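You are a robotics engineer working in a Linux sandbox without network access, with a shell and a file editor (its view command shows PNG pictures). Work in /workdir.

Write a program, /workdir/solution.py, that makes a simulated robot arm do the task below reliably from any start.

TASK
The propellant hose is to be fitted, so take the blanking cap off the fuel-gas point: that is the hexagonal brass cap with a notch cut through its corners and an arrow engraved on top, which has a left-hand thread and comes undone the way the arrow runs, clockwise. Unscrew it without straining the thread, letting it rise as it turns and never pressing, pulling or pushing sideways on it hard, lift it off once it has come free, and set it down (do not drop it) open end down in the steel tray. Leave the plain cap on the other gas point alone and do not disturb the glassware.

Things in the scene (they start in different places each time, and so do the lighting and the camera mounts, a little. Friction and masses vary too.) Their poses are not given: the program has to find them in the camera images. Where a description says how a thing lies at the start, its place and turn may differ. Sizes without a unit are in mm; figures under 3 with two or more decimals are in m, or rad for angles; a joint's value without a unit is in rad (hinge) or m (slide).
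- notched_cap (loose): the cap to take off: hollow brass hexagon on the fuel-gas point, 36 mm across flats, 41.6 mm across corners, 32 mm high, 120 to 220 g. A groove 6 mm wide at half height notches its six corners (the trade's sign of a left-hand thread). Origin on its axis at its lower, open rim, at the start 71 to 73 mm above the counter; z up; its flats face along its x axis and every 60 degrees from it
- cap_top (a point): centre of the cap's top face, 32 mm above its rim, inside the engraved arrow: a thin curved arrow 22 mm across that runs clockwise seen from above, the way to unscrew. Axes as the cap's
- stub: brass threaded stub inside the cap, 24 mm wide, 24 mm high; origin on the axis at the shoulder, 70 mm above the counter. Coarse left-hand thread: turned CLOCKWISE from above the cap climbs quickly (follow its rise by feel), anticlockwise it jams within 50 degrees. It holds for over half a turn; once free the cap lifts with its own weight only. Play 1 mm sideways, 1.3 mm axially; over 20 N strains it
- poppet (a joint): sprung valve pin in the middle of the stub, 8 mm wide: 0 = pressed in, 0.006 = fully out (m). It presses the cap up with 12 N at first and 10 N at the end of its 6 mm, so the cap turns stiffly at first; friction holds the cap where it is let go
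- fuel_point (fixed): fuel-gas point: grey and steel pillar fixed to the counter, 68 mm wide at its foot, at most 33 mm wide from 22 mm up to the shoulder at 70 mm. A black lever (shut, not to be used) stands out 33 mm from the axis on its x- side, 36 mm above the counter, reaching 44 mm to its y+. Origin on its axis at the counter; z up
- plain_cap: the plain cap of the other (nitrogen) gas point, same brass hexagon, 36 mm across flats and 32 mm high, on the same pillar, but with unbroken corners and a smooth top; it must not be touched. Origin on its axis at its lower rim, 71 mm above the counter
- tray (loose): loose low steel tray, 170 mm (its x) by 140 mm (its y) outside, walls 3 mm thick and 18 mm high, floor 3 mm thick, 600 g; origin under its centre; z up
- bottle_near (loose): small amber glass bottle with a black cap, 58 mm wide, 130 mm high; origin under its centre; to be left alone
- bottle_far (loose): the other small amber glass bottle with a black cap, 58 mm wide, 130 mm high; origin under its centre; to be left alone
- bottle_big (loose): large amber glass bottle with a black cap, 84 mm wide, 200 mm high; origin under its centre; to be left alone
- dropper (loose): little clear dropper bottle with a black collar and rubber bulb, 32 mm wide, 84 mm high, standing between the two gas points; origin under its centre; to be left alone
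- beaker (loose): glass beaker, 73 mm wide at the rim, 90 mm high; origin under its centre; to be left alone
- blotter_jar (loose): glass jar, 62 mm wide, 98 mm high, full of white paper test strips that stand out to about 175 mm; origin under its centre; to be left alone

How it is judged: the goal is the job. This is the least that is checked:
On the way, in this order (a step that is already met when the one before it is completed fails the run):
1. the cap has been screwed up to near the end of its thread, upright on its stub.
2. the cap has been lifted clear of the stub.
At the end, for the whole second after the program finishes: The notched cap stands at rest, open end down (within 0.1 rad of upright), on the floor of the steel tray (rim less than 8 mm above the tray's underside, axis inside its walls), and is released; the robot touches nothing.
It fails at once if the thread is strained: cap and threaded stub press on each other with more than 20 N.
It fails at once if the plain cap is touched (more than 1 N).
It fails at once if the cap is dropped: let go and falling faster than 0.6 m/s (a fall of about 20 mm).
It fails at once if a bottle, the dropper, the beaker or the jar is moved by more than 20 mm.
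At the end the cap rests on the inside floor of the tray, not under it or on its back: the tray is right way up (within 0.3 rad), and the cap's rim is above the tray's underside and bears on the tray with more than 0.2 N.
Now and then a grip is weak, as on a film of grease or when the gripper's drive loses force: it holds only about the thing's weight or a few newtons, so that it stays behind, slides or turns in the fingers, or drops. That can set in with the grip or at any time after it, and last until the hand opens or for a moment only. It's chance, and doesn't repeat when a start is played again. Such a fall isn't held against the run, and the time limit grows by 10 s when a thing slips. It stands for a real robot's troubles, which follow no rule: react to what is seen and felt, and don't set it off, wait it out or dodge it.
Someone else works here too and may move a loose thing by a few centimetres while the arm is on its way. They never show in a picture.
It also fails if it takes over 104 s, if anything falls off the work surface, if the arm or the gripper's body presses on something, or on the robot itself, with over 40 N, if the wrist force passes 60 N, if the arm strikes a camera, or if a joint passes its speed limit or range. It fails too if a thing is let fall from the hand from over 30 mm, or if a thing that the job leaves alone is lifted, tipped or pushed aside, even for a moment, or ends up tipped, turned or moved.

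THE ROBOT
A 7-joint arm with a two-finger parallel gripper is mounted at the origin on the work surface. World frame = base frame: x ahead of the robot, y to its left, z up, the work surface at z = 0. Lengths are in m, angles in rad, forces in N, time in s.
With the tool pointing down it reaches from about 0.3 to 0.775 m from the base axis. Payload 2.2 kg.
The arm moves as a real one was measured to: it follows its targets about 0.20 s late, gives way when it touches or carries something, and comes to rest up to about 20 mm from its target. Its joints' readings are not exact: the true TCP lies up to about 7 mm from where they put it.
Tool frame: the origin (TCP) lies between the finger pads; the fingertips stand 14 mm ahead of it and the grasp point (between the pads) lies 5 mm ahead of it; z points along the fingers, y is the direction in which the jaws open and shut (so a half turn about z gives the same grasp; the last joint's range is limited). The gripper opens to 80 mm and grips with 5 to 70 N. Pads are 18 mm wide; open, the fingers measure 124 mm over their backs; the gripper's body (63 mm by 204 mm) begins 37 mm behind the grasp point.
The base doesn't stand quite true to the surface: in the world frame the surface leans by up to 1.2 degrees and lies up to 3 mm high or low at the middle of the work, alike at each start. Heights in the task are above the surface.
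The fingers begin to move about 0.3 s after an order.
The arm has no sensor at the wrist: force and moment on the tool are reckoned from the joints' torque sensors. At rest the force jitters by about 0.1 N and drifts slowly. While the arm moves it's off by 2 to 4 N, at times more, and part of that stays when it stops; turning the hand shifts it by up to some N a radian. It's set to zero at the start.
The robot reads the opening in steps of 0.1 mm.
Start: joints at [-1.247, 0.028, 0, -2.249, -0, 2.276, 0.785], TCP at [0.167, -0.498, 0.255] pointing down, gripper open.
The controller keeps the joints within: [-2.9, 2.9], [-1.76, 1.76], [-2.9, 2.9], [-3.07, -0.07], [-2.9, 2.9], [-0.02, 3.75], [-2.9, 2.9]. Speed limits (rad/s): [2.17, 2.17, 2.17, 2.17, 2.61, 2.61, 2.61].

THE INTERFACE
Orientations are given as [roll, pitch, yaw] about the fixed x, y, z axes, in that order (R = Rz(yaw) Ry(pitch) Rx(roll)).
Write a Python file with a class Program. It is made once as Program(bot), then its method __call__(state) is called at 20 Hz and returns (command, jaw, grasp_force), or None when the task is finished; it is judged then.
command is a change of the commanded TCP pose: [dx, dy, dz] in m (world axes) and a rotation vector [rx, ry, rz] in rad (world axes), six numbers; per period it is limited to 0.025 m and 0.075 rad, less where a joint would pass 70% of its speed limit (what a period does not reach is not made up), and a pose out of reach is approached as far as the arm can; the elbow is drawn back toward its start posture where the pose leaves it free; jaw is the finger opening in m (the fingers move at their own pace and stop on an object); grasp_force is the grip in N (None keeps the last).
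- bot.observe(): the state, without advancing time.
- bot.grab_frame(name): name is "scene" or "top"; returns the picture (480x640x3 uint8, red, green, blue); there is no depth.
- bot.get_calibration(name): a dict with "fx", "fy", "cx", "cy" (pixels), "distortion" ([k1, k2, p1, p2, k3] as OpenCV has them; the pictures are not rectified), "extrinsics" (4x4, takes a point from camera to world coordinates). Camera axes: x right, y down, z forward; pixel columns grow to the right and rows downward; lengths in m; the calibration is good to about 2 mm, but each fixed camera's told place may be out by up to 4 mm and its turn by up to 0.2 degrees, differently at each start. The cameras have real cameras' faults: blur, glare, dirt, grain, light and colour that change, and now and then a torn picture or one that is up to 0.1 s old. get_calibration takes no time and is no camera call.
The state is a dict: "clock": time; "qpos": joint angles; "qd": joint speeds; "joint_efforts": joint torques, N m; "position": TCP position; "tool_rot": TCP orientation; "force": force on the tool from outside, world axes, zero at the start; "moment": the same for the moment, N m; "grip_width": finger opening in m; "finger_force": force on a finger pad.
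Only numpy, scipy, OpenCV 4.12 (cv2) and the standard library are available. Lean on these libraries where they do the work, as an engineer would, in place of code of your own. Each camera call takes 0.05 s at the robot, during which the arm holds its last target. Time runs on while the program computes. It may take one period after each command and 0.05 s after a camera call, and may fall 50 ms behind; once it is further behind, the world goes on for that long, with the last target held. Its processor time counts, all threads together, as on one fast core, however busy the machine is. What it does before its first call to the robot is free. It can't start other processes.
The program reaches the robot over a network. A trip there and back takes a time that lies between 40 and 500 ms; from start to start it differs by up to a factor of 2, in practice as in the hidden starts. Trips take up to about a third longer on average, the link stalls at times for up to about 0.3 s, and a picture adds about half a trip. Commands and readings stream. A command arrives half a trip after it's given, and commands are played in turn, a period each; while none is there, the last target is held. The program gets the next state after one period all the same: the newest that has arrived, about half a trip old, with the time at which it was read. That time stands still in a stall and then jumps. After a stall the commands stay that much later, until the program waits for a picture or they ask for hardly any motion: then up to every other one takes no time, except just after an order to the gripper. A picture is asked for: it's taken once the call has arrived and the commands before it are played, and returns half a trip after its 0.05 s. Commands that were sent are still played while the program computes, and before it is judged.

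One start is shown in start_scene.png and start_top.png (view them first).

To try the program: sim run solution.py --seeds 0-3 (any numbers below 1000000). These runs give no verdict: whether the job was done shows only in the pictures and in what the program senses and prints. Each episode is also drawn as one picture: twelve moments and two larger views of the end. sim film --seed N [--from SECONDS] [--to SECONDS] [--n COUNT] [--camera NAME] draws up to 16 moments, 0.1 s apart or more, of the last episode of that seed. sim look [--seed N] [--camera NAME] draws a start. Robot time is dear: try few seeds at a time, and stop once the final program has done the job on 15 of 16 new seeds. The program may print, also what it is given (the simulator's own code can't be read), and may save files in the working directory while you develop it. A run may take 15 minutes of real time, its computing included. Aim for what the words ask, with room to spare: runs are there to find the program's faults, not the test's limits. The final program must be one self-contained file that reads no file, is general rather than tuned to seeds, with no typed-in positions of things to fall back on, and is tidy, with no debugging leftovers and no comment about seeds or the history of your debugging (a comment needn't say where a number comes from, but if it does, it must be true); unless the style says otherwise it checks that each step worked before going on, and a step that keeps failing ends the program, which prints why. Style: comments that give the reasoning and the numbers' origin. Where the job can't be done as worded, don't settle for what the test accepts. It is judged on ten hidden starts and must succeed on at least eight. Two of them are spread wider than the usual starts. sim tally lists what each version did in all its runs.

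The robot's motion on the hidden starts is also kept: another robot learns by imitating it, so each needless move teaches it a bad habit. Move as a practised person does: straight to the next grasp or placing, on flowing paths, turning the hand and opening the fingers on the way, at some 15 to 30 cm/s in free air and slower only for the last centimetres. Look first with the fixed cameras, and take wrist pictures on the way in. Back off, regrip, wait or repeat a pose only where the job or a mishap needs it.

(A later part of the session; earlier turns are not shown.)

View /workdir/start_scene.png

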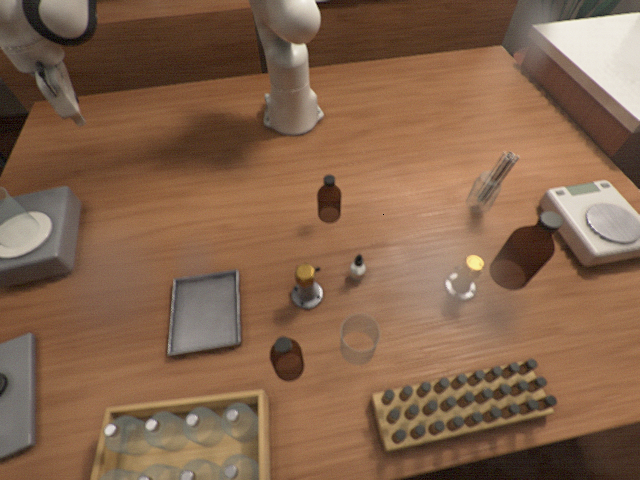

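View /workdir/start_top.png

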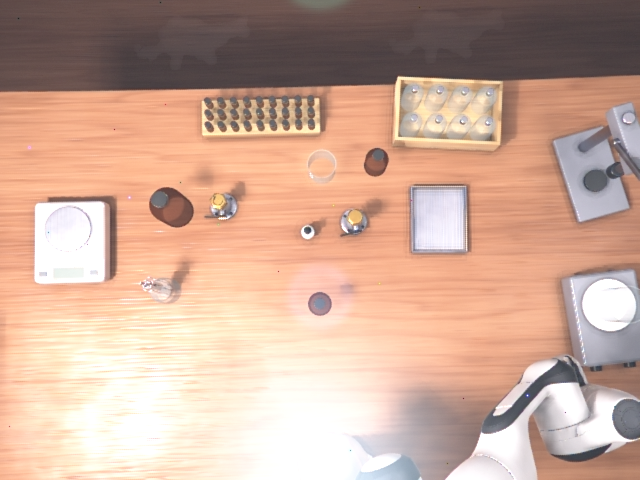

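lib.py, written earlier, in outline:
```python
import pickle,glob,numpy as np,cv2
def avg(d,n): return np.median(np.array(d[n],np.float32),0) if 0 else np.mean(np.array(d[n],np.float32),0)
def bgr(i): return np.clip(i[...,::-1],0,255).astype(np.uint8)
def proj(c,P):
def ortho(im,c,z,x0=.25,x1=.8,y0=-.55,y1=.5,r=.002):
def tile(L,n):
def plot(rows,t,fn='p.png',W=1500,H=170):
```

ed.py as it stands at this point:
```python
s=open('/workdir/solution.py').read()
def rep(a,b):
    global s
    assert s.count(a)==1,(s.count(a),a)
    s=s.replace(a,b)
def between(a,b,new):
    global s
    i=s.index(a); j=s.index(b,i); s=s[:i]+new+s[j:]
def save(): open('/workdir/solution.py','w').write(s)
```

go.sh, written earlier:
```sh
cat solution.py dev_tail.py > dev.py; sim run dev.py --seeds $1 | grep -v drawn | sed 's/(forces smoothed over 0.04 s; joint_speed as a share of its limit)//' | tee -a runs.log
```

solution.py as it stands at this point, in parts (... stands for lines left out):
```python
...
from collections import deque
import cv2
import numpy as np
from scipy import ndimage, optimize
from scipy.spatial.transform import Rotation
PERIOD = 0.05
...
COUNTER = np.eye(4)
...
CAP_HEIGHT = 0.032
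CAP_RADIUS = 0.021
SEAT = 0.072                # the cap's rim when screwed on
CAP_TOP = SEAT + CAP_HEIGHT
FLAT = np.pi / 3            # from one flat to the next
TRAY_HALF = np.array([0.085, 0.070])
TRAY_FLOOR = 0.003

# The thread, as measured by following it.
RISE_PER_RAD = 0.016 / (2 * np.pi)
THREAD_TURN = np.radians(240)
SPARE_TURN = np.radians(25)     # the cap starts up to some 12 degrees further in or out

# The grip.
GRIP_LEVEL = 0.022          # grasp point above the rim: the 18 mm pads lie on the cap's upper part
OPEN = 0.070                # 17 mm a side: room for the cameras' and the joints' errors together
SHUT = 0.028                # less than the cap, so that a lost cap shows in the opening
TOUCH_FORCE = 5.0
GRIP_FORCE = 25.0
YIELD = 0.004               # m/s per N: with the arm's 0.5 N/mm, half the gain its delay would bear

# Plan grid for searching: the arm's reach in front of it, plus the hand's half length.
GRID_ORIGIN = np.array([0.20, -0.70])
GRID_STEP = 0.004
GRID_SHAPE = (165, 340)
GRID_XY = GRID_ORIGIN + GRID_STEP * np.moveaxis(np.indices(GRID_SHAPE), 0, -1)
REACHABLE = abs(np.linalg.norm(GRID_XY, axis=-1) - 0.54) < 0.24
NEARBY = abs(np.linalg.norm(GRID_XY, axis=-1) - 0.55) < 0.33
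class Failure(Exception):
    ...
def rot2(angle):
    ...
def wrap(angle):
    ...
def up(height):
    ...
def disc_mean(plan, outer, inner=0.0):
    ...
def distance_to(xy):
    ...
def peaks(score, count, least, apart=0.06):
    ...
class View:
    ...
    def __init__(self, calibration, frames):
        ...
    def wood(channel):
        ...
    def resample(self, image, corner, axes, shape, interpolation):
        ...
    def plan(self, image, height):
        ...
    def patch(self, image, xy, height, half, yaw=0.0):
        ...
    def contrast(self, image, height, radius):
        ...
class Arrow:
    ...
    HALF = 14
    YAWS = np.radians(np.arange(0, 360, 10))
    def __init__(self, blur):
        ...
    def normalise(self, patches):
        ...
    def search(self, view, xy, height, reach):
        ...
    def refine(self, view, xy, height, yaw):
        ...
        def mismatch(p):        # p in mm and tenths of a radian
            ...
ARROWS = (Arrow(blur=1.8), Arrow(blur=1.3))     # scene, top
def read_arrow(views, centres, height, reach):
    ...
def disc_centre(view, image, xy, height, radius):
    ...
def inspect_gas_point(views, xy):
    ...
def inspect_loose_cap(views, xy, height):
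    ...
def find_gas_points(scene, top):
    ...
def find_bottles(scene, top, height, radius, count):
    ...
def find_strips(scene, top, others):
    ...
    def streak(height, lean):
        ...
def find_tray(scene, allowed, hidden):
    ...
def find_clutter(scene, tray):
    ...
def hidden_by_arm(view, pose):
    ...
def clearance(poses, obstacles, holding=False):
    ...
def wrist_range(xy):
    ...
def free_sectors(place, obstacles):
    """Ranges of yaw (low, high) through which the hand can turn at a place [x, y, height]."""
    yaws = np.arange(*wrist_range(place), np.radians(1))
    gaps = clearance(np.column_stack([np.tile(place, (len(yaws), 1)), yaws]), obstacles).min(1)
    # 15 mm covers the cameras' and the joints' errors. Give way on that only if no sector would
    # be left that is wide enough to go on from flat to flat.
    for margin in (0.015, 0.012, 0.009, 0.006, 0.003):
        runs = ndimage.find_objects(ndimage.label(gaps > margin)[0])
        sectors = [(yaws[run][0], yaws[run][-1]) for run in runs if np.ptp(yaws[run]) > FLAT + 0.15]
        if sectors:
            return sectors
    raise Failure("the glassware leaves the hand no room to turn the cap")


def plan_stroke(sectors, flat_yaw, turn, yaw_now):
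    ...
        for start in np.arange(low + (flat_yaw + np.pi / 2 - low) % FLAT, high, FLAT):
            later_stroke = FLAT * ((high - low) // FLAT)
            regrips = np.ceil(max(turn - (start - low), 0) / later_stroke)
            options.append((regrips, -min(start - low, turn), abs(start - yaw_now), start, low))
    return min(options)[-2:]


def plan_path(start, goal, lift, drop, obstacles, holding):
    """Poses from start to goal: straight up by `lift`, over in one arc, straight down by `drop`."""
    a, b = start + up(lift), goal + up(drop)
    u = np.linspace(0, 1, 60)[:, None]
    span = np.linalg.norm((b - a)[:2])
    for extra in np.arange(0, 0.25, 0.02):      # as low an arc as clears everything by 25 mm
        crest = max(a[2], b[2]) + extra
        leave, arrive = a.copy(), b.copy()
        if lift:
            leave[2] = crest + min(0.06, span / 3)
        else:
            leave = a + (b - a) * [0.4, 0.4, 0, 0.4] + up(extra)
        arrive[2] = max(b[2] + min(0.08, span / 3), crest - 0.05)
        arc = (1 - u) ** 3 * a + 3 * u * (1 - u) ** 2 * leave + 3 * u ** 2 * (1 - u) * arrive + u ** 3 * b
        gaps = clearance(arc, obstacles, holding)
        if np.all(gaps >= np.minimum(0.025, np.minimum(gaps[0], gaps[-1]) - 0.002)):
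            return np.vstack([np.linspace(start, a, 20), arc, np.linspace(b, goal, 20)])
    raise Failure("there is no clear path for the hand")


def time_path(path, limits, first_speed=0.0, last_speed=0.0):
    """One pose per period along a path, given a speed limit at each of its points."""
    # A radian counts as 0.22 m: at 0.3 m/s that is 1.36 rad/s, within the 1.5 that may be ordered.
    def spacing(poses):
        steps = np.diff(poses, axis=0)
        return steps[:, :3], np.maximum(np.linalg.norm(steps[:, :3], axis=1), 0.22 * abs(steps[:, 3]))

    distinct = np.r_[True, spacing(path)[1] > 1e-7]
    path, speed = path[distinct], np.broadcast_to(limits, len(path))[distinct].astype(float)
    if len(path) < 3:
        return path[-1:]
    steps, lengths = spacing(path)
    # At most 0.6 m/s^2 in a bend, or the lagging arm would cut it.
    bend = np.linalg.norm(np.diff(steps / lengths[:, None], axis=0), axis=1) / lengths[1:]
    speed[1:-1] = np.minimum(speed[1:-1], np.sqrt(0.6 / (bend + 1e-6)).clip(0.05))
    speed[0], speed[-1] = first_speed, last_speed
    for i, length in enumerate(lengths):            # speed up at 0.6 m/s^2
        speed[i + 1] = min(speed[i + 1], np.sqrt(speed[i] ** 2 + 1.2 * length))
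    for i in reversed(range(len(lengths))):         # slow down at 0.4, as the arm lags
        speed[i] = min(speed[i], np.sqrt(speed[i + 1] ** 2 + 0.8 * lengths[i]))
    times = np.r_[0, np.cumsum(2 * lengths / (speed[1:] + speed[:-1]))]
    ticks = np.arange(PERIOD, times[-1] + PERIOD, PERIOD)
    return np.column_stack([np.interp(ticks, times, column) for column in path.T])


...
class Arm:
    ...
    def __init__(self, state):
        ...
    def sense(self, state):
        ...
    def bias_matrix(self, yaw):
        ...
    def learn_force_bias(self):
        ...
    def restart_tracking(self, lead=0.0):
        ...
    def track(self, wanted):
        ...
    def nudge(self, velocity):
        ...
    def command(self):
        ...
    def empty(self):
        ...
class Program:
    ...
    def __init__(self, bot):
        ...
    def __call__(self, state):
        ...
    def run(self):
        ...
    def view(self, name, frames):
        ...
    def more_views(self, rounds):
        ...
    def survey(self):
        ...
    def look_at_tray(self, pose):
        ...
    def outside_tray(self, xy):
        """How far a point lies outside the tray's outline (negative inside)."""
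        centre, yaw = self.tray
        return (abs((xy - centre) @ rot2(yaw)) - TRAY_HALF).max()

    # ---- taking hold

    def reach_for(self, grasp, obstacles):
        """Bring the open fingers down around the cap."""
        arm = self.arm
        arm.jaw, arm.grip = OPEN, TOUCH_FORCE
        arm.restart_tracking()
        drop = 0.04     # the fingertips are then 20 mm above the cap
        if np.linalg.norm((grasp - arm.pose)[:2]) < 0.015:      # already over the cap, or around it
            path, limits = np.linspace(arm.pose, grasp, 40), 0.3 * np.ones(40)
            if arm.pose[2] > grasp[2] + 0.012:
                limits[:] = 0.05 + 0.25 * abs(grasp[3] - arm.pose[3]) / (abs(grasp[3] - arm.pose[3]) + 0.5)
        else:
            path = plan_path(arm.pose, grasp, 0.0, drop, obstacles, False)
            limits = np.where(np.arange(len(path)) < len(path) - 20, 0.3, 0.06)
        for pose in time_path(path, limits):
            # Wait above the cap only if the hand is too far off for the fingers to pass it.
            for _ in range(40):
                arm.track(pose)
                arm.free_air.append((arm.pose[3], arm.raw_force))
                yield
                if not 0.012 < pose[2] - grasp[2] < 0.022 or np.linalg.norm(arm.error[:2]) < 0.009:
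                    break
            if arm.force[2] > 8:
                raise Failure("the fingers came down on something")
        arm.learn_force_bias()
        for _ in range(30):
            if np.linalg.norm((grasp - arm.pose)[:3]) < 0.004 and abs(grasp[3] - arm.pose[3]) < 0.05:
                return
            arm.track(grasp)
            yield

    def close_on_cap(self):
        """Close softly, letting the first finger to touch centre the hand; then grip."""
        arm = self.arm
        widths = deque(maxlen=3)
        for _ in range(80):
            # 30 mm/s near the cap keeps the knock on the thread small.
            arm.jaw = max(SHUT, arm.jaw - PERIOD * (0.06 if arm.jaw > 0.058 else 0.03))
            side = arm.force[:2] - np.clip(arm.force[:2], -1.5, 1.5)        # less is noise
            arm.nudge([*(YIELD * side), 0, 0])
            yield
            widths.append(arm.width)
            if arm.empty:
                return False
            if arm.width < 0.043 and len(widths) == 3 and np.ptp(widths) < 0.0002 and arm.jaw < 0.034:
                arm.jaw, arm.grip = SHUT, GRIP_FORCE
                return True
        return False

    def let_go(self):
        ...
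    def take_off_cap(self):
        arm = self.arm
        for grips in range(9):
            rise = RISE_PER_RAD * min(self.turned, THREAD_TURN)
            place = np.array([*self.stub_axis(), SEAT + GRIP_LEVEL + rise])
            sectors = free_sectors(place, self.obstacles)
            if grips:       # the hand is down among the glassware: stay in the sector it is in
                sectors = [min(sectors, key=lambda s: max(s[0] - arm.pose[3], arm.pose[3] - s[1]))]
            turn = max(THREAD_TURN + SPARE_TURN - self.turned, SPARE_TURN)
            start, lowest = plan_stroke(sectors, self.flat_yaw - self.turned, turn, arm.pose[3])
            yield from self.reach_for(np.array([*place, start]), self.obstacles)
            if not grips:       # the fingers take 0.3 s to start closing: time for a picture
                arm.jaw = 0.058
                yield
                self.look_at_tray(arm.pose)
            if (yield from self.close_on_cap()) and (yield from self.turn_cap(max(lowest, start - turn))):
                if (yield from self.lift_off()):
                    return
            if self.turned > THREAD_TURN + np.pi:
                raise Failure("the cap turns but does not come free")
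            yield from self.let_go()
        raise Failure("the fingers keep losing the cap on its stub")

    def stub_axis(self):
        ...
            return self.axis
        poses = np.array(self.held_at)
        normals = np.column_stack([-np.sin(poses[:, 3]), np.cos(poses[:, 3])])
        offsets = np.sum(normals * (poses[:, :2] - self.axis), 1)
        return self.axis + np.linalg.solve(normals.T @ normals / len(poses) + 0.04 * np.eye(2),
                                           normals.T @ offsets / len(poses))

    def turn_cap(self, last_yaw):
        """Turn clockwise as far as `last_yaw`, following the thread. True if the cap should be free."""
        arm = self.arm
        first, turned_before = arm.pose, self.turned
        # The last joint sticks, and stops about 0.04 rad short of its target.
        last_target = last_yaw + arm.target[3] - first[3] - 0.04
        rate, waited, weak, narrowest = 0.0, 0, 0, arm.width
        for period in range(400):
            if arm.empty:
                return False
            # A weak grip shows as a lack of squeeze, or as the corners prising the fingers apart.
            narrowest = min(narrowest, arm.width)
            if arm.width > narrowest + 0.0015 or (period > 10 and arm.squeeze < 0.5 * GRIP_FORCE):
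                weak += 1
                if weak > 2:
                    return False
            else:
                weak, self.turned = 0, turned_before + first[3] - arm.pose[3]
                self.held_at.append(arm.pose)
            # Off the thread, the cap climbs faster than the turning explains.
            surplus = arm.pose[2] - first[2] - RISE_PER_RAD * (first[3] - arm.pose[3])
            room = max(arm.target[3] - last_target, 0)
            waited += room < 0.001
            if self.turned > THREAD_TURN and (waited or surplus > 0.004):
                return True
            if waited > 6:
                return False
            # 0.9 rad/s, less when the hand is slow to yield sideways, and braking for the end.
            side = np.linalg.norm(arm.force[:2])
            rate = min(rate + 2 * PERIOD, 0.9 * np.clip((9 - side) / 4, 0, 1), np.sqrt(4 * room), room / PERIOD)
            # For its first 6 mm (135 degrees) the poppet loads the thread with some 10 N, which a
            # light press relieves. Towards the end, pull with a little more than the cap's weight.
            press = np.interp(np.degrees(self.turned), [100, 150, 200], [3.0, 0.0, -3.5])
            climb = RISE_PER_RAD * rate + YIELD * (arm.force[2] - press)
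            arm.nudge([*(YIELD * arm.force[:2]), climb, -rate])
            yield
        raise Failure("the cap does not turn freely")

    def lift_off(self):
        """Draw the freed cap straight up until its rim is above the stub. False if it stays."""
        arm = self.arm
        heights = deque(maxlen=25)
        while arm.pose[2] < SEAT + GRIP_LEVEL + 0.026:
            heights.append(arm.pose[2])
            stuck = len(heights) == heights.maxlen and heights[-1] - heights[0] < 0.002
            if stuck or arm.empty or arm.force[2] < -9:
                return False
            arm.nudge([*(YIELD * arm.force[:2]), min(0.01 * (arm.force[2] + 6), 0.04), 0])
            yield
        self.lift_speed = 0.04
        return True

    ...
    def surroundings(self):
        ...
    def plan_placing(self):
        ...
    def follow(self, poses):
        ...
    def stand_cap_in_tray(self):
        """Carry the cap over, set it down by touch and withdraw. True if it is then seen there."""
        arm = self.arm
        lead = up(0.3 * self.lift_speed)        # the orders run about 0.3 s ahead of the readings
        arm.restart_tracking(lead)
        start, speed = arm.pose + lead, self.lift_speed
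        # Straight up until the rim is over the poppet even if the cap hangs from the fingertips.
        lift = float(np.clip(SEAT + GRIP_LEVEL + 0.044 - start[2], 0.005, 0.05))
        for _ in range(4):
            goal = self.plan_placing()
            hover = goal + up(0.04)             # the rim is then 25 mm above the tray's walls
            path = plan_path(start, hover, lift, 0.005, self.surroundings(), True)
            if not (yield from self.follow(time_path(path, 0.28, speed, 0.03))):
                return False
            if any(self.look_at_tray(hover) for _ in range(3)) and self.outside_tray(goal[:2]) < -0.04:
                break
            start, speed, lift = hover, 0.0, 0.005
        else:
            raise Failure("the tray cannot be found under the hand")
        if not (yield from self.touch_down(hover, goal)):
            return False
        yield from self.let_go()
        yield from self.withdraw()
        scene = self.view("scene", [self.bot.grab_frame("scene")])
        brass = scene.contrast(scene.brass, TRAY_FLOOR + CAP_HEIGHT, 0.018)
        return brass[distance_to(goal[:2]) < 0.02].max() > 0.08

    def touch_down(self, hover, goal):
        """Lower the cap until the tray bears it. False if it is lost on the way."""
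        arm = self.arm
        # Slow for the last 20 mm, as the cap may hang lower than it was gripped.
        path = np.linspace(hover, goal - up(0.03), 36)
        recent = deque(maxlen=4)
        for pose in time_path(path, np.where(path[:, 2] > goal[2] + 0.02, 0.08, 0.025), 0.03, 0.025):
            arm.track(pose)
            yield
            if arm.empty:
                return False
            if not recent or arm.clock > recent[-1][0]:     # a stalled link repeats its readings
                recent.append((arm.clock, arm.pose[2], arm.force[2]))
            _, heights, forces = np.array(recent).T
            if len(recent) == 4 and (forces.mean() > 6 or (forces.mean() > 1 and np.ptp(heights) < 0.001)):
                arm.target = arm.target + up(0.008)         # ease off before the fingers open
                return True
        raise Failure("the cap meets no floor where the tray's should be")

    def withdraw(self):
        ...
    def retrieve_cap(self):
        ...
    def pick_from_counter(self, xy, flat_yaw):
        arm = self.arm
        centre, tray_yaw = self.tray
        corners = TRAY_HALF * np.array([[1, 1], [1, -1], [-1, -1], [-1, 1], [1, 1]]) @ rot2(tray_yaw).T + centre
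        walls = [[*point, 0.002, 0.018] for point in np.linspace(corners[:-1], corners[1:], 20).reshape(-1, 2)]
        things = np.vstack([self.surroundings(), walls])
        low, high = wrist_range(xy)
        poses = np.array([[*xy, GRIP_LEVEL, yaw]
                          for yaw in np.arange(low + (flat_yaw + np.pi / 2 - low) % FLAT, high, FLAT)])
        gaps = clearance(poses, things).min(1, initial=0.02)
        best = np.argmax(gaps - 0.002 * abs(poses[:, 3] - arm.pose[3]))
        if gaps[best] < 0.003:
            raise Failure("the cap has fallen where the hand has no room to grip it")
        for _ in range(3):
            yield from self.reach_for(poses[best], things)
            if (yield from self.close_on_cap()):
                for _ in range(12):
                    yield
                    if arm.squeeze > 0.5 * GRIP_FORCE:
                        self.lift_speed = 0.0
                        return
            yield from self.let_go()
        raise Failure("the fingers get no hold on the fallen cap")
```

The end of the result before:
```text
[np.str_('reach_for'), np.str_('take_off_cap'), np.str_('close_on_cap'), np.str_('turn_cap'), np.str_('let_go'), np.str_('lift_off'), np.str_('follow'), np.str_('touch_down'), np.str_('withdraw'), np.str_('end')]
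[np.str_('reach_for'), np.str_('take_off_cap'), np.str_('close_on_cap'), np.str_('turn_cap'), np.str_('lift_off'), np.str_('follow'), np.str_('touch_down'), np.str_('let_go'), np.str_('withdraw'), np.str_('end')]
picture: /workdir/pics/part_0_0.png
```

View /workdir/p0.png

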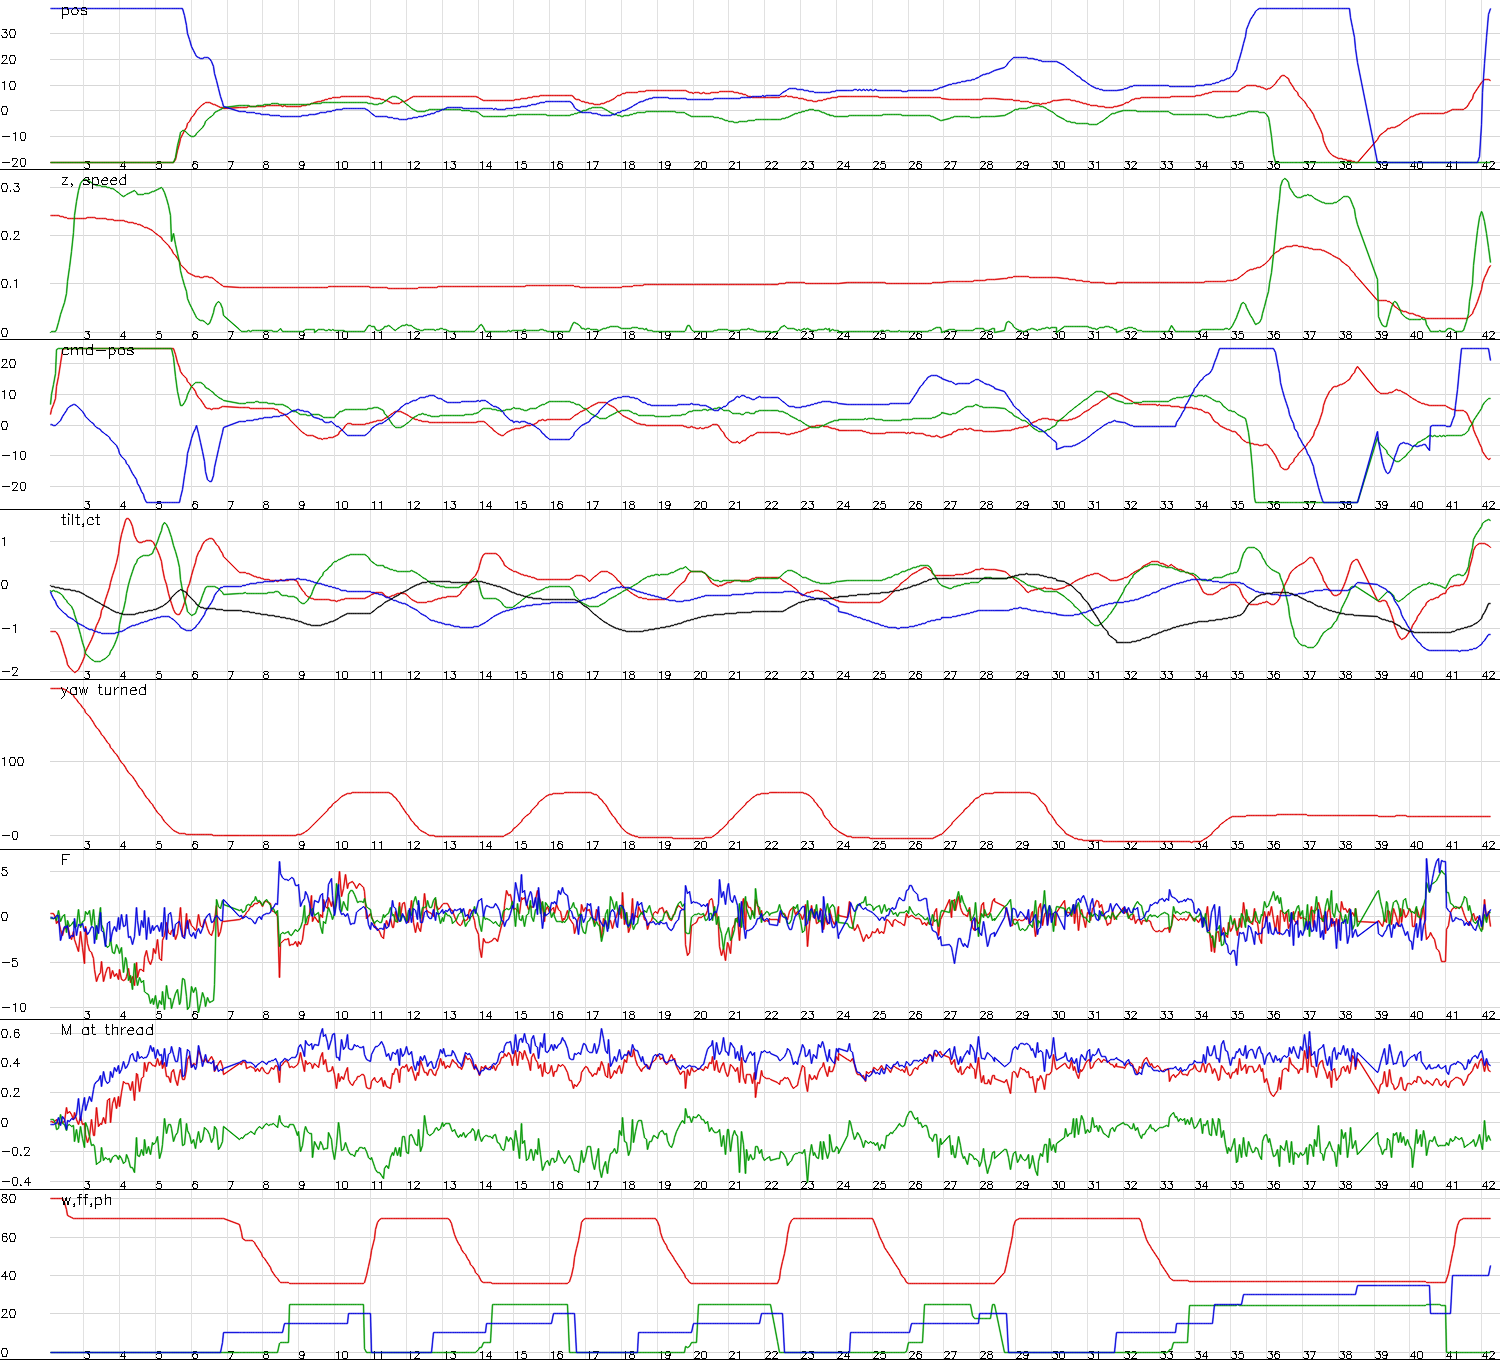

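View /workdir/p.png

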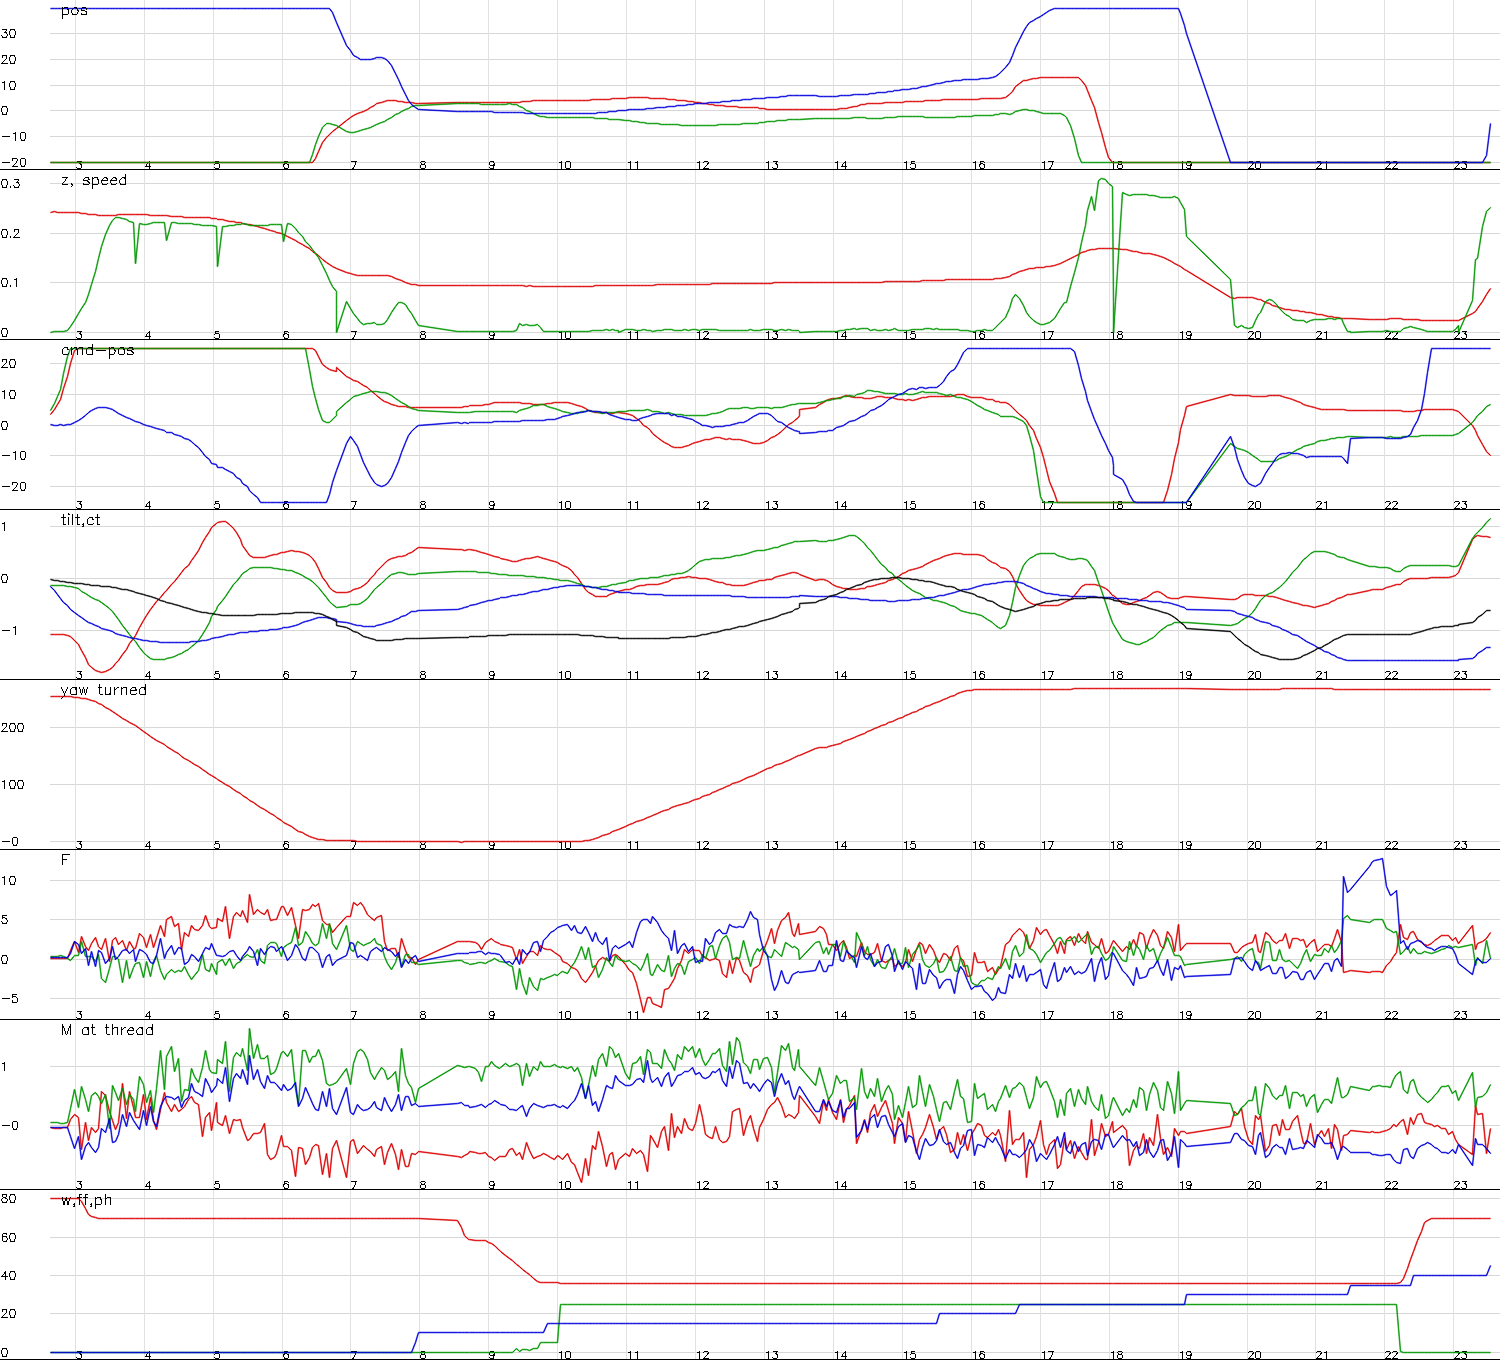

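```bash
cd /workdir; cat > a7.py <<'E'
from lib import *
import sys
rows=[];T=np.arange(0,300,2.);Z=[];FZ=[]
for f in sorted(glob.glob('data/r_*'))[int(sys.argv[1]):][:7]:
    d=pickle.load(open(f,'rb')); log=d['log'][1:]
    if not log: continue
    G=lambda k:np.array([l[k] for l in log]); ph=G('ph'); P=G('pose'); F=G('F')
    m=(ph=='turn_cap')|(ph=='lift_off')|((ph=='let_go')&(G('finger_force')>3)&(P[:,2]>.06)); tu=np.degrees(np.cumsum(-np.diff(P[:,3],prepend=P[0,3])*m))[m]
    z=(P[m,2]-P[m,2][8])*1e3; k=np.maximum.accumulate(tu)+np.arange(len(tu))*1e-6
    Z.append(np.clip(np.interp(T,k,z-tu*16/360),-4,6)); FZ.append(np.interp(T,k,np.convolve(F[m,2],np.ones(3)/3,'same')))
plot([('rise - 16mm/turn',np.array(Z).T),('Fz',np.array(FZ).T)],T/10,'p.png',H=400)
E
python3 a7.py 0
```

View /workdir/p.png

View /workdir/pics/part_0_0.png

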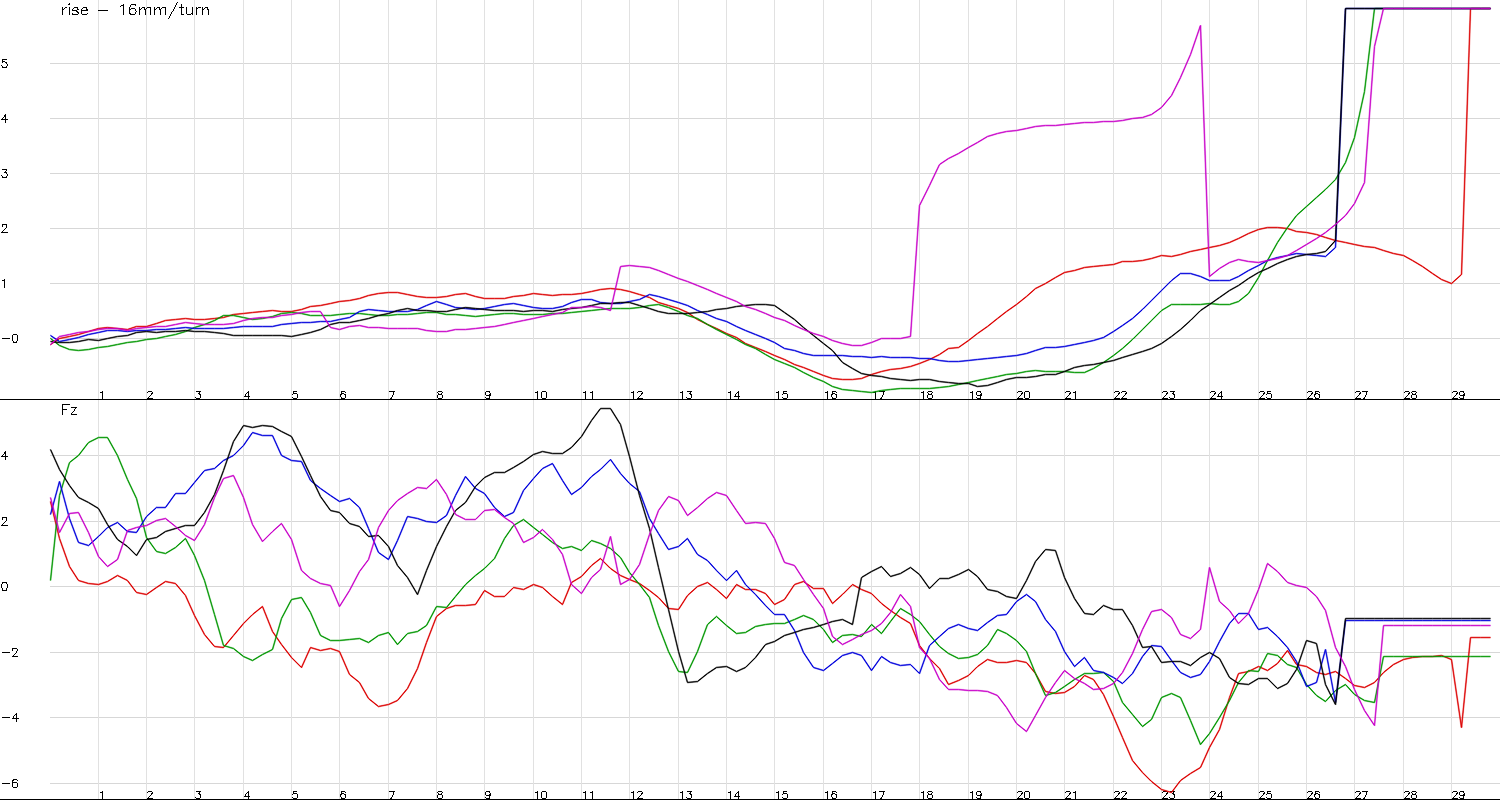

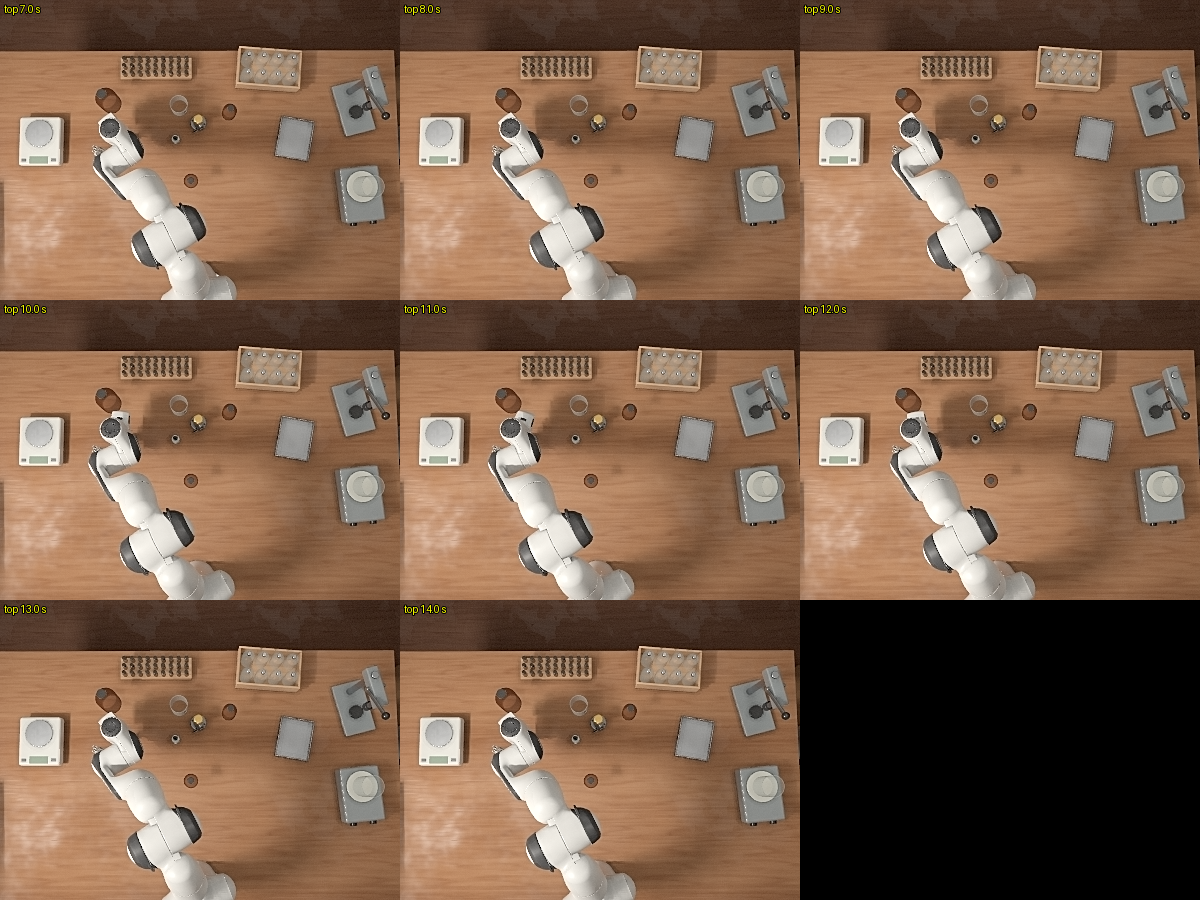

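```bash
cd /workdir; python3 - <<'E'
from ed import *
between("    # 15 mm covers the cameras'","def plan_path",'''    # 15 mm covers the errors of sight and grip with room to spare. Give way on that only as far as
    # is needed to go on from flat to flat, and in a tighter corner make do with shorter strokes.
    for margin, least in ((0.015, 64), (0.012, 64), (0.009, 64), (0.007, 45), (0.005, 35), (0.002, 25)):
        runs = ndimage.find_objects(ndimage.label(gaps > margin)[0])
        sectors = [(yaws[run][0], yaws[run][-1]) for run in runs if len(yaws[run]) > least]
        if sectors:
            return sectors
    raise Failure("the glassware leaves the hand no room to turn the cap")


def flat_grips(flat_yaw, low, high):
    """The yaws in a range at which the pads lie on two flats (the jaws close at 90 degrees to yaw)."""
    return np.arange(low + (flat_yaw + np.pi / 2 - low) % FLAT, high, FLAT)


def plan_stroke(sectors, flat_yaw, turn, yaw_now):
    """(yaw to grip at, lowest yaw allowed) for turning the cap clockwise by `turn` more.

    Fewest regrips come first, then the longest stroke, then the least turning on the way there.
    """
    options = []
    for low, high in sectors:
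        if high - low > FLAT:       # 0.1 rad off a flat is no harm
            starts = np.minimum(flat_grips(flat_yaw, low, high + 0.1), high)
            later_stroke = FLAT * ((high - low) // FLAT)
        else:                       # no room to reach the next flat; the pads also hold on corners
            starts, later_stroke = [high], high - low
        for start in starts:
            regrips = np.ceil(max(turn - (start - low), 0) / later_stroke)
            options.append((regrips, -min(start - low, turn), abs(start - yaw_now), start, low))
    return min(options)[-2:]


''')
rep('''        low, high = wrist_range(xy)
        poses = np.array([[*xy, GRIP_LEVEL, yaw]
                          for yaw in np.arange(low + (flat_yaw + np.pi / 2 - low) % FLAT, high, FLAT)])
''','''        poses = np.array([[*xy, GRIP_LEVEL, yaw] for yaw in flat_grips(flat_yaw, *wrist_range(xy))])
''')
rep("THREAD_TURN = np.radians(240)\nSPARE_TURN = np.radians(25)     # the cap starts up to some 12 degrees further in or out",
    "THREAD_TURN = np.radians(240)   # frees the cap, give or take SPARE_TURN\nSPARE_TURN = np.radians(18)")
rep("SHUT = 0.028 ","AJAR = 0.058                # 8 mm past the corners: enough once the axis has been felt\nSHUT = 0.028 ")
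rep("arm.jaw = 0.058\n","arm.jaw = AJAR\n"); rep("arm.jaw > 0.058","arm.jaw > AJAR")
rep("max(lowest, start - turn)","max(lowest, start - turn - SPARE_TURN)")
rep("for grips in range(9):","for grips in range(14):")
between("    def reach_for","            # Wait above",'''    def reach_for(self, grasp, obstacles):
        """Bring the open fingers around the cap."""
        arm = self.arm
        arm.restart_tracking()
        if np.linalg.norm((grasp - arm.pose)[:2]) > 0.02:
            # The last 60 mm are straight down and slow: the arm takes that long to settle sideways.
            arm.jaw = OPEN
            path = plan_path(arm.pose, grasp, 0.0, 0.06, obstacles, False)
            limits = np.where(np.linalg.norm((path - grasp)[:, :3], axis=1) > 0.055, 0.3, 0.06)
        else:       # a regrip: turn back on the spot, and sink at no more than 5 cm/s
            path = np.linspace(arm.pose, grasp, 40)
            limits = np.clip(0.05 * 0.22 * abs(grasp[3] - arm.pose[3]) / (abs(grasp[2] - arm.pose[2]) + 1e-6), 0.05, 0.3)
        for pose in time_path(path, limits):
''')
rep('''        widths = deque(maxlen=3)
''','''        arm.grip = TOUCH_FORCE
        widths = deque(maxlen=3)
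''')
rep('''        arm = self.arm
        arm.jaw = OPEN
        for _ in range(40):
            if arm.width > 0.05: ''','''        """Take the load off the arm, so that it doesn't jump, and open the fingers."""
        arm = self.arm
        arm.target = arm.target + np.r_[np.clip(arm.force / 600, -0.012, 0.012), 0]
        arm.jaw = AJAR
        for _ in range(40):
            if arm.width > 0.048: ''')
rep("arm.target + up(0.008)         # ease off before the fingers open","arm.target + up(0.005)     # take back the orders still on their way")
rep('''            if self.turned > THREAD_TURN and (waited or surplus > 0.004):
                return True
            if waited > 6:
                return False
''','''            if (surplus > 0.005 and self.turned > np.pi) or (waited and self.turned > THREAD_TURN):
                return True
            if waited > 6:
                return self.turned > THREAD_TURN - SPARE_TURN
''')
rep("[3.0, 0.0, -3.5])","[3.0, 0.0, -3.5 * may_free])")
rep('''        rate, waited, weak, narrowest''','''        may_free = turned_before + first[3] - last_yaw > THREAD_TURN - SPARE_TURN
        rate, waited, weak, narrowest''')
rep("self.lift_speed = 0.04","self.lift_speed = 0.06"); rep("lead = up(0.3 * self.lift_speed)        # the orders run about 0.3 s","lead = up(0.25 * self.lift_speed)       # the orders run about 0.25 s")
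save()
E
cat > zt.py <<'E'

_Q=Program
class Program(_Q):
    def run(s):
        s.turned=0; s.held_at=[]; s.survey(); a=s.arm
        g=np.r_[s.axis,.104+.009+.02,np.arctan2(s.axis[1],s.axis[0])]
        yield from s.reach_for(g,s.obstacles)
        a.jaw=0.012
        for i in range(25): a.track(g); yield
        f0=a.force[2]; h=deque(maxlen=3); z=[]
        for i in range(120):
            g=g-up(.012*PERIOD); a.track(g); yield
            h.append(a.force[2]-f0); z.append(a.pose[2])
            if i>10 and np.mean(h)>3.5 and z[-5]-z[-1]<.0006: break
        print('touch z error mm',round((a.pose[2]-.113)*1e3,1),s.axis)
E
cat solution.py zt.py > dev2.py; sim run dev2.py --seeds 20-24 | grep -v drawn; bash go.sh 15
```

```text
seed 20: ran (12.32 s, 0.26 s of it while the program computed)
  peaks (forces smoothed over 0.04 s; joint_speed as a share of its limit): {'wrist_N': 8.65, 'joint_speed': 0.26}; upsets: ['tray was moved 26 mm at 3.0 s']
  printed:
    touch z error mm 0.3 [ 0.633  -0.1395]
seed 21: ran (13.57 s, 0.37 s of it while the program computed)
  peaks (forces smoothed over 0.04 s; joint_speed as a share of its limit): {'wrist_N': 6.0, 'joint_speed': 0.31}
  printed:
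    touch z error mm -0.2 [0.601  0.1665]
seed 22: ran (11.96 s, 0.27 s of it while the program computed)
  peaks (forces smoothed over 0.04 s; joint_speed as a share of its limit): {'wrist_N': 10.95, 'joint_speed': 0.21}
  printed:
    touch z error mm -0.1 [ 0.5225 -0.0855]
seed 23: ran (13.21 s, 0.28 s of it while the program computed)
  peaks (forces smoothed over 0.04 s; joint_speed as a share of its limit): {'wrist_N': 8.9, 'joint_speed': 0.28}
  printed:
    touch z error mm -0.0 [0.531 0.106]
seed 24: ran (12.97 s, 0.2 s of it while the program computed)
  peaks (forces smoothed over 0.04 s; joint_speed as a share of its limit): {'wrist_N': 6.09, 'joint_speed': 0.34}
  printed:
    touch z error mm -0.3 [0.402  0.2135]
5 run
seed 15: ran (39.6 s, 0.33 s of it while the program computed)
  peaks : {'wrist_N': 5.91, 'joint_speed': 0.46}
  printed:
    Stopped: there is no clear path for the hand
    reach_for@0.0 take_off_cap@7.4 tray(True,0) close_on_cap@7.4(z95.0) turn_cap@9.3(0,w36.0) let_go@10.6(31,w35.9)(z91.5) reach_for@11.2 close_on_cap@13.1(z94.6) turn_cap@14.5(31,w36.0) let_go@16.4(88,w35.9)(z97.6) reach_for@17.1 close_on_cap@18.9(z98.1) turn_cap@20.4(88,w36.3) let_go@22.2(145,w36.0)(z100.0) reach_for@22.9 close_on_cap@24.8(z101.3) turn_cap@26.2(145,w36.0) let_go@28.1(202,w35.9)(z104.2) reach_for@28.8 close_on_cap@29.8(z100.2) turn_cap@31.2(202,w37.8) let_go@32.0(207,w37.3)(z100.5) reach_for@32.7 close_on_cap@34.5(z103.4) turn_cap@35.9(207,w37.0) lift_off@37.4(250,w36.6) end@38.0
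    axis [0.538 0.329] off [ 4.5 -0.7] bias [1.4 2.5 1.5]
    /workdir/data/r_1799217673_22841.pkl
1 run
```

```bash
cd /workdir; python3 - <<'E'
from ed import *
between("def plan_path","def time_path",'''def plan_path(start, goal, lift, drop, obstacles, holding):
    """Poses from start to goal: straight up by `lift`, over in one low arc, straight down by `drop`."""
    u = np.linspace(0, 1, 60)[:, None]
    span = np.linalg.norm((goal - start)[:2])
    # Keep 20 mm from everything, or nearly as much as the two ends leave.
    needed = np.minimum(0.02, clearance([start + up(lift), goal], obstacles, holding).min(0) - 0.003)
    bulge = 0.0
    for _ in range(25):
        a, b = start + up(lift), goal + up(drop)
        leave = a + up(min(0.06, span / 3)) if lift else a + (b - a) * [0.4, 0.4, 0, 0.4]
        arrive = b + up(min(0.08, span / 3))
        arc = ((1 - u) ** 3 * a + 3 * u * (1 - u) ** 2 * (leave + up(bulge))
               + 3 * u ** 2 * (1 - u) * (arrive + up(bulge)) + u ** 3 * b)
        tight = u[(clearance(arc, obstacles, holding) < needed).any(1), 0]
        if not len(tight):
            return np.vstack([np.linspace(start, a, 20), arc, np.linspace(b, goal, 20)])
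        if tight[0] < 0.2:      # make room in the part of the path that lacks it
            lift += 0.015
        elif tight[-1] > 0.8:
            drop += 0.015
        else:
            bulge += 0.02
    raise Failure("there is no clear path for the hand")


''')
rep("if high - low > FLAT:       # 0.1 rad off a flat is no harm","if high - low > FLAT:       # 0.2 rad off a flat is no harm")
rep("high + 0.1)","high + 0.2)")
rep('''            else:
                weak, self.turned = 0, turned_before + first[3] - arm.pose[3]
                self.held_at.append(arm.pose)
''','''            else:
                weak = 0
                self.count_turn()
''')
rep("        first, turned_before = arm.pose, self.turned\n","        first = arm.pose\n        self.held_at.append(first)\n")
rep("may_free = turned_before +","may_free = self.turned +")
rep("    def turn_cap",'''    def count_turn(self):
        """The cap has turned with the hand since the last pose held."""
        arm = self.arm
        self.turned += self.held_at[-1][3] - arm.pose[3]
        self.held_at.append(arm.pose)
        if arm.width < 0.0364:      # pads flush with the flats: count any swing of the cap into line
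            self.turned += wrap(6 * (self.flat_yaw + np.pi / 2 - self.turned - arm.pose[3])) / 6

    def turn_cap''')
rep('''            yield from self.let_go()
        raise Failure("the fingers keep losing''','''            sound = arm.squeeze > 0.5 * GRIP_FORCE
            yield from self.let_go()
            if sound:       # the lagging hand took the cap a little further before it opened
                self.count_turn()
        raise Failure("the fingers keep losing''')
save()
E
bash go.sh 15,30-36
```

```text
seed 15: ran (44.03 s, 0.62 s of it while the program computed)
  peaks : {'wrist_N': 10.42, 'joint_speed': 0.45}
  printed:
    Done: the cap stands in the tray.
    reach_for@0.0 take_off_cap@8.4 tray(True,0) close_on_cap@8.5(z91.0) turn_cap@10.3(-0,w36.3) let_go@11.7(31,w35.9)(z90.9) reach_for@12.5 close_on_cap@14.3(z94.1) turn_cap@15.7(35,w36.0) let_go@17.5(89,w35.9)(z97.4) reach_for@18.2 close_on_cap@20.0(z98.1) turn_cap@21.4(93,w36.6) let_go@23.3(150,w36.2)(z101.6) reach_for@24.0 close_on_cap@26.2(z102.1) turn_cap@27.6(152,w36.2) let_go@29.4(209,w35.9)(z104.4) reach_for@30.1 close_on_cap@31.9(z104.7) turn_cap@33.3(213,w36.3) lift_off@34.8(256,w35.9) follow@35.6 tray(True,11) touch_down@38.7 let_go@40.6(256,w35.9)(z30.8) withdraw@41.3 end@42.3
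    axis [0.538 0.329] off [ 3.5 -1.3] bias [1.6 2.3 1.6]
    /workdir/data/r_1799217832_23663.pkl
seed 30: ran (33.82 s, 0.54 s of it while the program computed)
  peaks : {'wrist_N': 11.44, 'joint_speed': 0.49}
  printed:
    Done: the cap stands in the tray.
    reach_for@0.0 take_off_cap@6.6 tray(True,0) close_on_cap@6.6(z96.2) turn_cap@8.3(-1,w36.2) let_go@11.2(113,w35.9)(z101.1) reach_for@11.8 close_on_cap@14.2(z102.2) turn_cap@15.4(115,w37.7) lift_off@18.4(230,w37.1) let_go@19.3(230,w37.0)(z108.8) reach_for@20.0 close_on_cap@22.2(z107.0) turn_cap@23.6(232,w36.7) lift_off@24.9(259,w36.3) follow@25.6 tray(True,0) touch_down@28.3 let_go@30.4(259,w36.2)(z26.1) withdraw@31.1 end@32.1
    axis [0.471 0.155] off [ 4.4 -0.8] bias [ 0.1  1.  -0.4]
    /workdir/data/r_1799217822_23664.pkl
seed 31: ran (25.1 s, 0.35 s of it while the program computed)
  peaks : {'wrist_N': 14.79, 'joint_speed': 0.38}; upsets: ['tray was moved 18 mm at 18.6 s']
  printed:
    Done: the cap stands in the tray.
    reach_for@0.0 take_off_cap@8.6 tray(True,0) close_on_cap@8.6(z95.2) turn_cap@10.4(-0,w36.0) lift_off@16.2(259,w35.9) follow@17.0 tray(True,25) touch_down@19.2 let_go@21.5(259,w35.9)(z24.8) withdraw@22.3 end@23.4
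    axis [0.404 0.195] off [2.  1.4] bias [ 1.2  1.3 -0.6]
    /workdir/data/r_1799217804_23666.pkl
seed 32: ran (33.62 s, 0.65 s of it while the program computed)
  peaks : {'wrist_N': 16.65, 'joint_speed': 0.49}
  printed:
    Done: the cap stands in the tray.
    reach_for@0.0 take_off_cap@6.5 tray(True,0) close_on_cap@6.6(z95.7) turn_cap@8.4(0,w36.0) let_go@11.0(78,w35.9)(z94.0) reach_for@11.6 close_on_cap@14.1(z95.6) turn_cap@15.3(80,w37.1) let_go@18.3(195,w36.6)(z99.4) reach_for@18.9 close_on_cap@21.6(z103.6) turn_cap@23.1(197,w37.5) lift_off@25.0(260,w36.9) follow@25.8 tray(True,8) touch_down@27.3 let_go@29.8(260,w36.9)(z29.6) withdraw@30.6 end@31.7
    axis [ 0.659 -0.056] off [ 5.6 -7.3] bias [ 0.1 -0.8 -0.2]
    /workdir/data/r_1799217832_23667.pkl
seed 33: ran (20.97 s, 0.53 s of it while the program computed)
  peaks : {'wrist_N': 12.67, 'joint_speed': 0.39}; upsets: ['tray was moved 18 mm at 15.1 s']
  printed:
    Done: the cap stands in the tray.
    reach_for@0.0 take_off_cap@6.2 tray(True,0) close_on_cap@6.3(z96.4) turn_cap@7.9(-1,w36.2) lift_off@13.4(245,w35.9) follow@14.2 tray(True,16) touch_down@15.7 let_go@17.6(245,w35.9)(z29.3) withdraw@18.3 end@19.3
    axis [ 0.442 -0.166] off [ 3.8 -2.7] bias [-0.3  1.1 -0.2]
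    /workdir/data/r_1799217862_25469.pkl
seed 34: ran (37.63 s, 0.64 s of it while the program computed)
  peaks : {'wrist_N': 15.12, 'joint_speed': 0.45}
  printed:
    Done: the cap stands in the tray.
    reach_for@0.0 take_off_cap@7.0 tray(True,0) close_on_cap@7.1(z95.3) turn_cap@8.7(-0,w36.0) let_go@11.3(95,w35.9)(z98.5) reach_for@11.9 close_on_cap@13.8(z97.8) turn_cap@15.1(98,w36.3) let_go@16.8(147,w36.0)(z100.6) reach_for@17.7 close_on_cap@19.5(z98.8) turn_cap@21.0(154,w36.2) let_go@22.9(208,w35.9)(z101.9) reach_for@23.7 close_on_cap@25.5(z102.4) turn_cap@27.0(214,w36.0) lift_off@28.6(255,w35.9) follow@29.3 tray(True,0) touch_down@32.1 let_go@34.3(255,w35.9)(z29.4) withdraw@34.9 end@36.0
    axis [0.526 0.291] off [4.5 1.2] bias [-0.6 -0.8 -0.9]
    /workdir/data/r_1799217903_26011.pkl
seed 35: ran (39.6 s, 0.66 s of it while the program computed)
  peaks : {'wrist_N': 11.65, 'joint_speed': 0.45}; upsets: ['tray was moved 22 mm at 3.3 s']
  printed:
    Done: the cap stands in the tray.
    reach_for@0.0 take_off_cap@8.6 tray(True,24) close_on_cap@8.7(z91.1) turn_cap@10.4(0,w36.4) let_go@12.3(62,w36.0)(z98.8) reach_for@12.9 close_on_cap@14.7(z97.2) turn_cap@16.2(65,w36.2) let_go@17.9(116,w35.9)(z99.0) reach_for@18.7 close_on_cap@21.1(z102.7) turn_cap@22.6(121,w36.4) let_go@24.4(176,w36.0)(z97.6) reach_for@25.2 close_on_cap@27.0(z101.9) turn_cap@28.5(182,w36.2) lift_off@30.4(235,w35.9) follow@31.3 tray(True,11) touch_down@34.4 let_go@36.3(235,w35.9)(z29.4) withdraw@36.9 end@38.0
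    axis [0.648 0.309] off [5.3 0. ] bias [ 0.2 -1.4 -0. ]
    /workdir/data/r_1799217925_26329.pkl
seed 36: ran (26.24 s, 0.71 s of it while the program computed)
  peaks : {'wrist_N': 8.67, 'joint_speed': 0.37}
  printed:
    Done: the cap stands in the tray.
    reach_for@0.0 take_off_cap@9.0 tray(True,0) close_on_cap@9.0(z92.6) turn_cap@10.9(1,w36.2) lift_off@16.8(262,w35.9) follow@17.6 tray(True,0) touch_down@20.3 let_go@22.6(262,w35.9)(z24.4) withdraw@23.4 end@24.4
    axis [0.472 0.234] off [3.3 0.6] bias [ 0.6 -1.7 -0.3]
    /workdir/data/r_1799217895_26386.pkl
8 run
```

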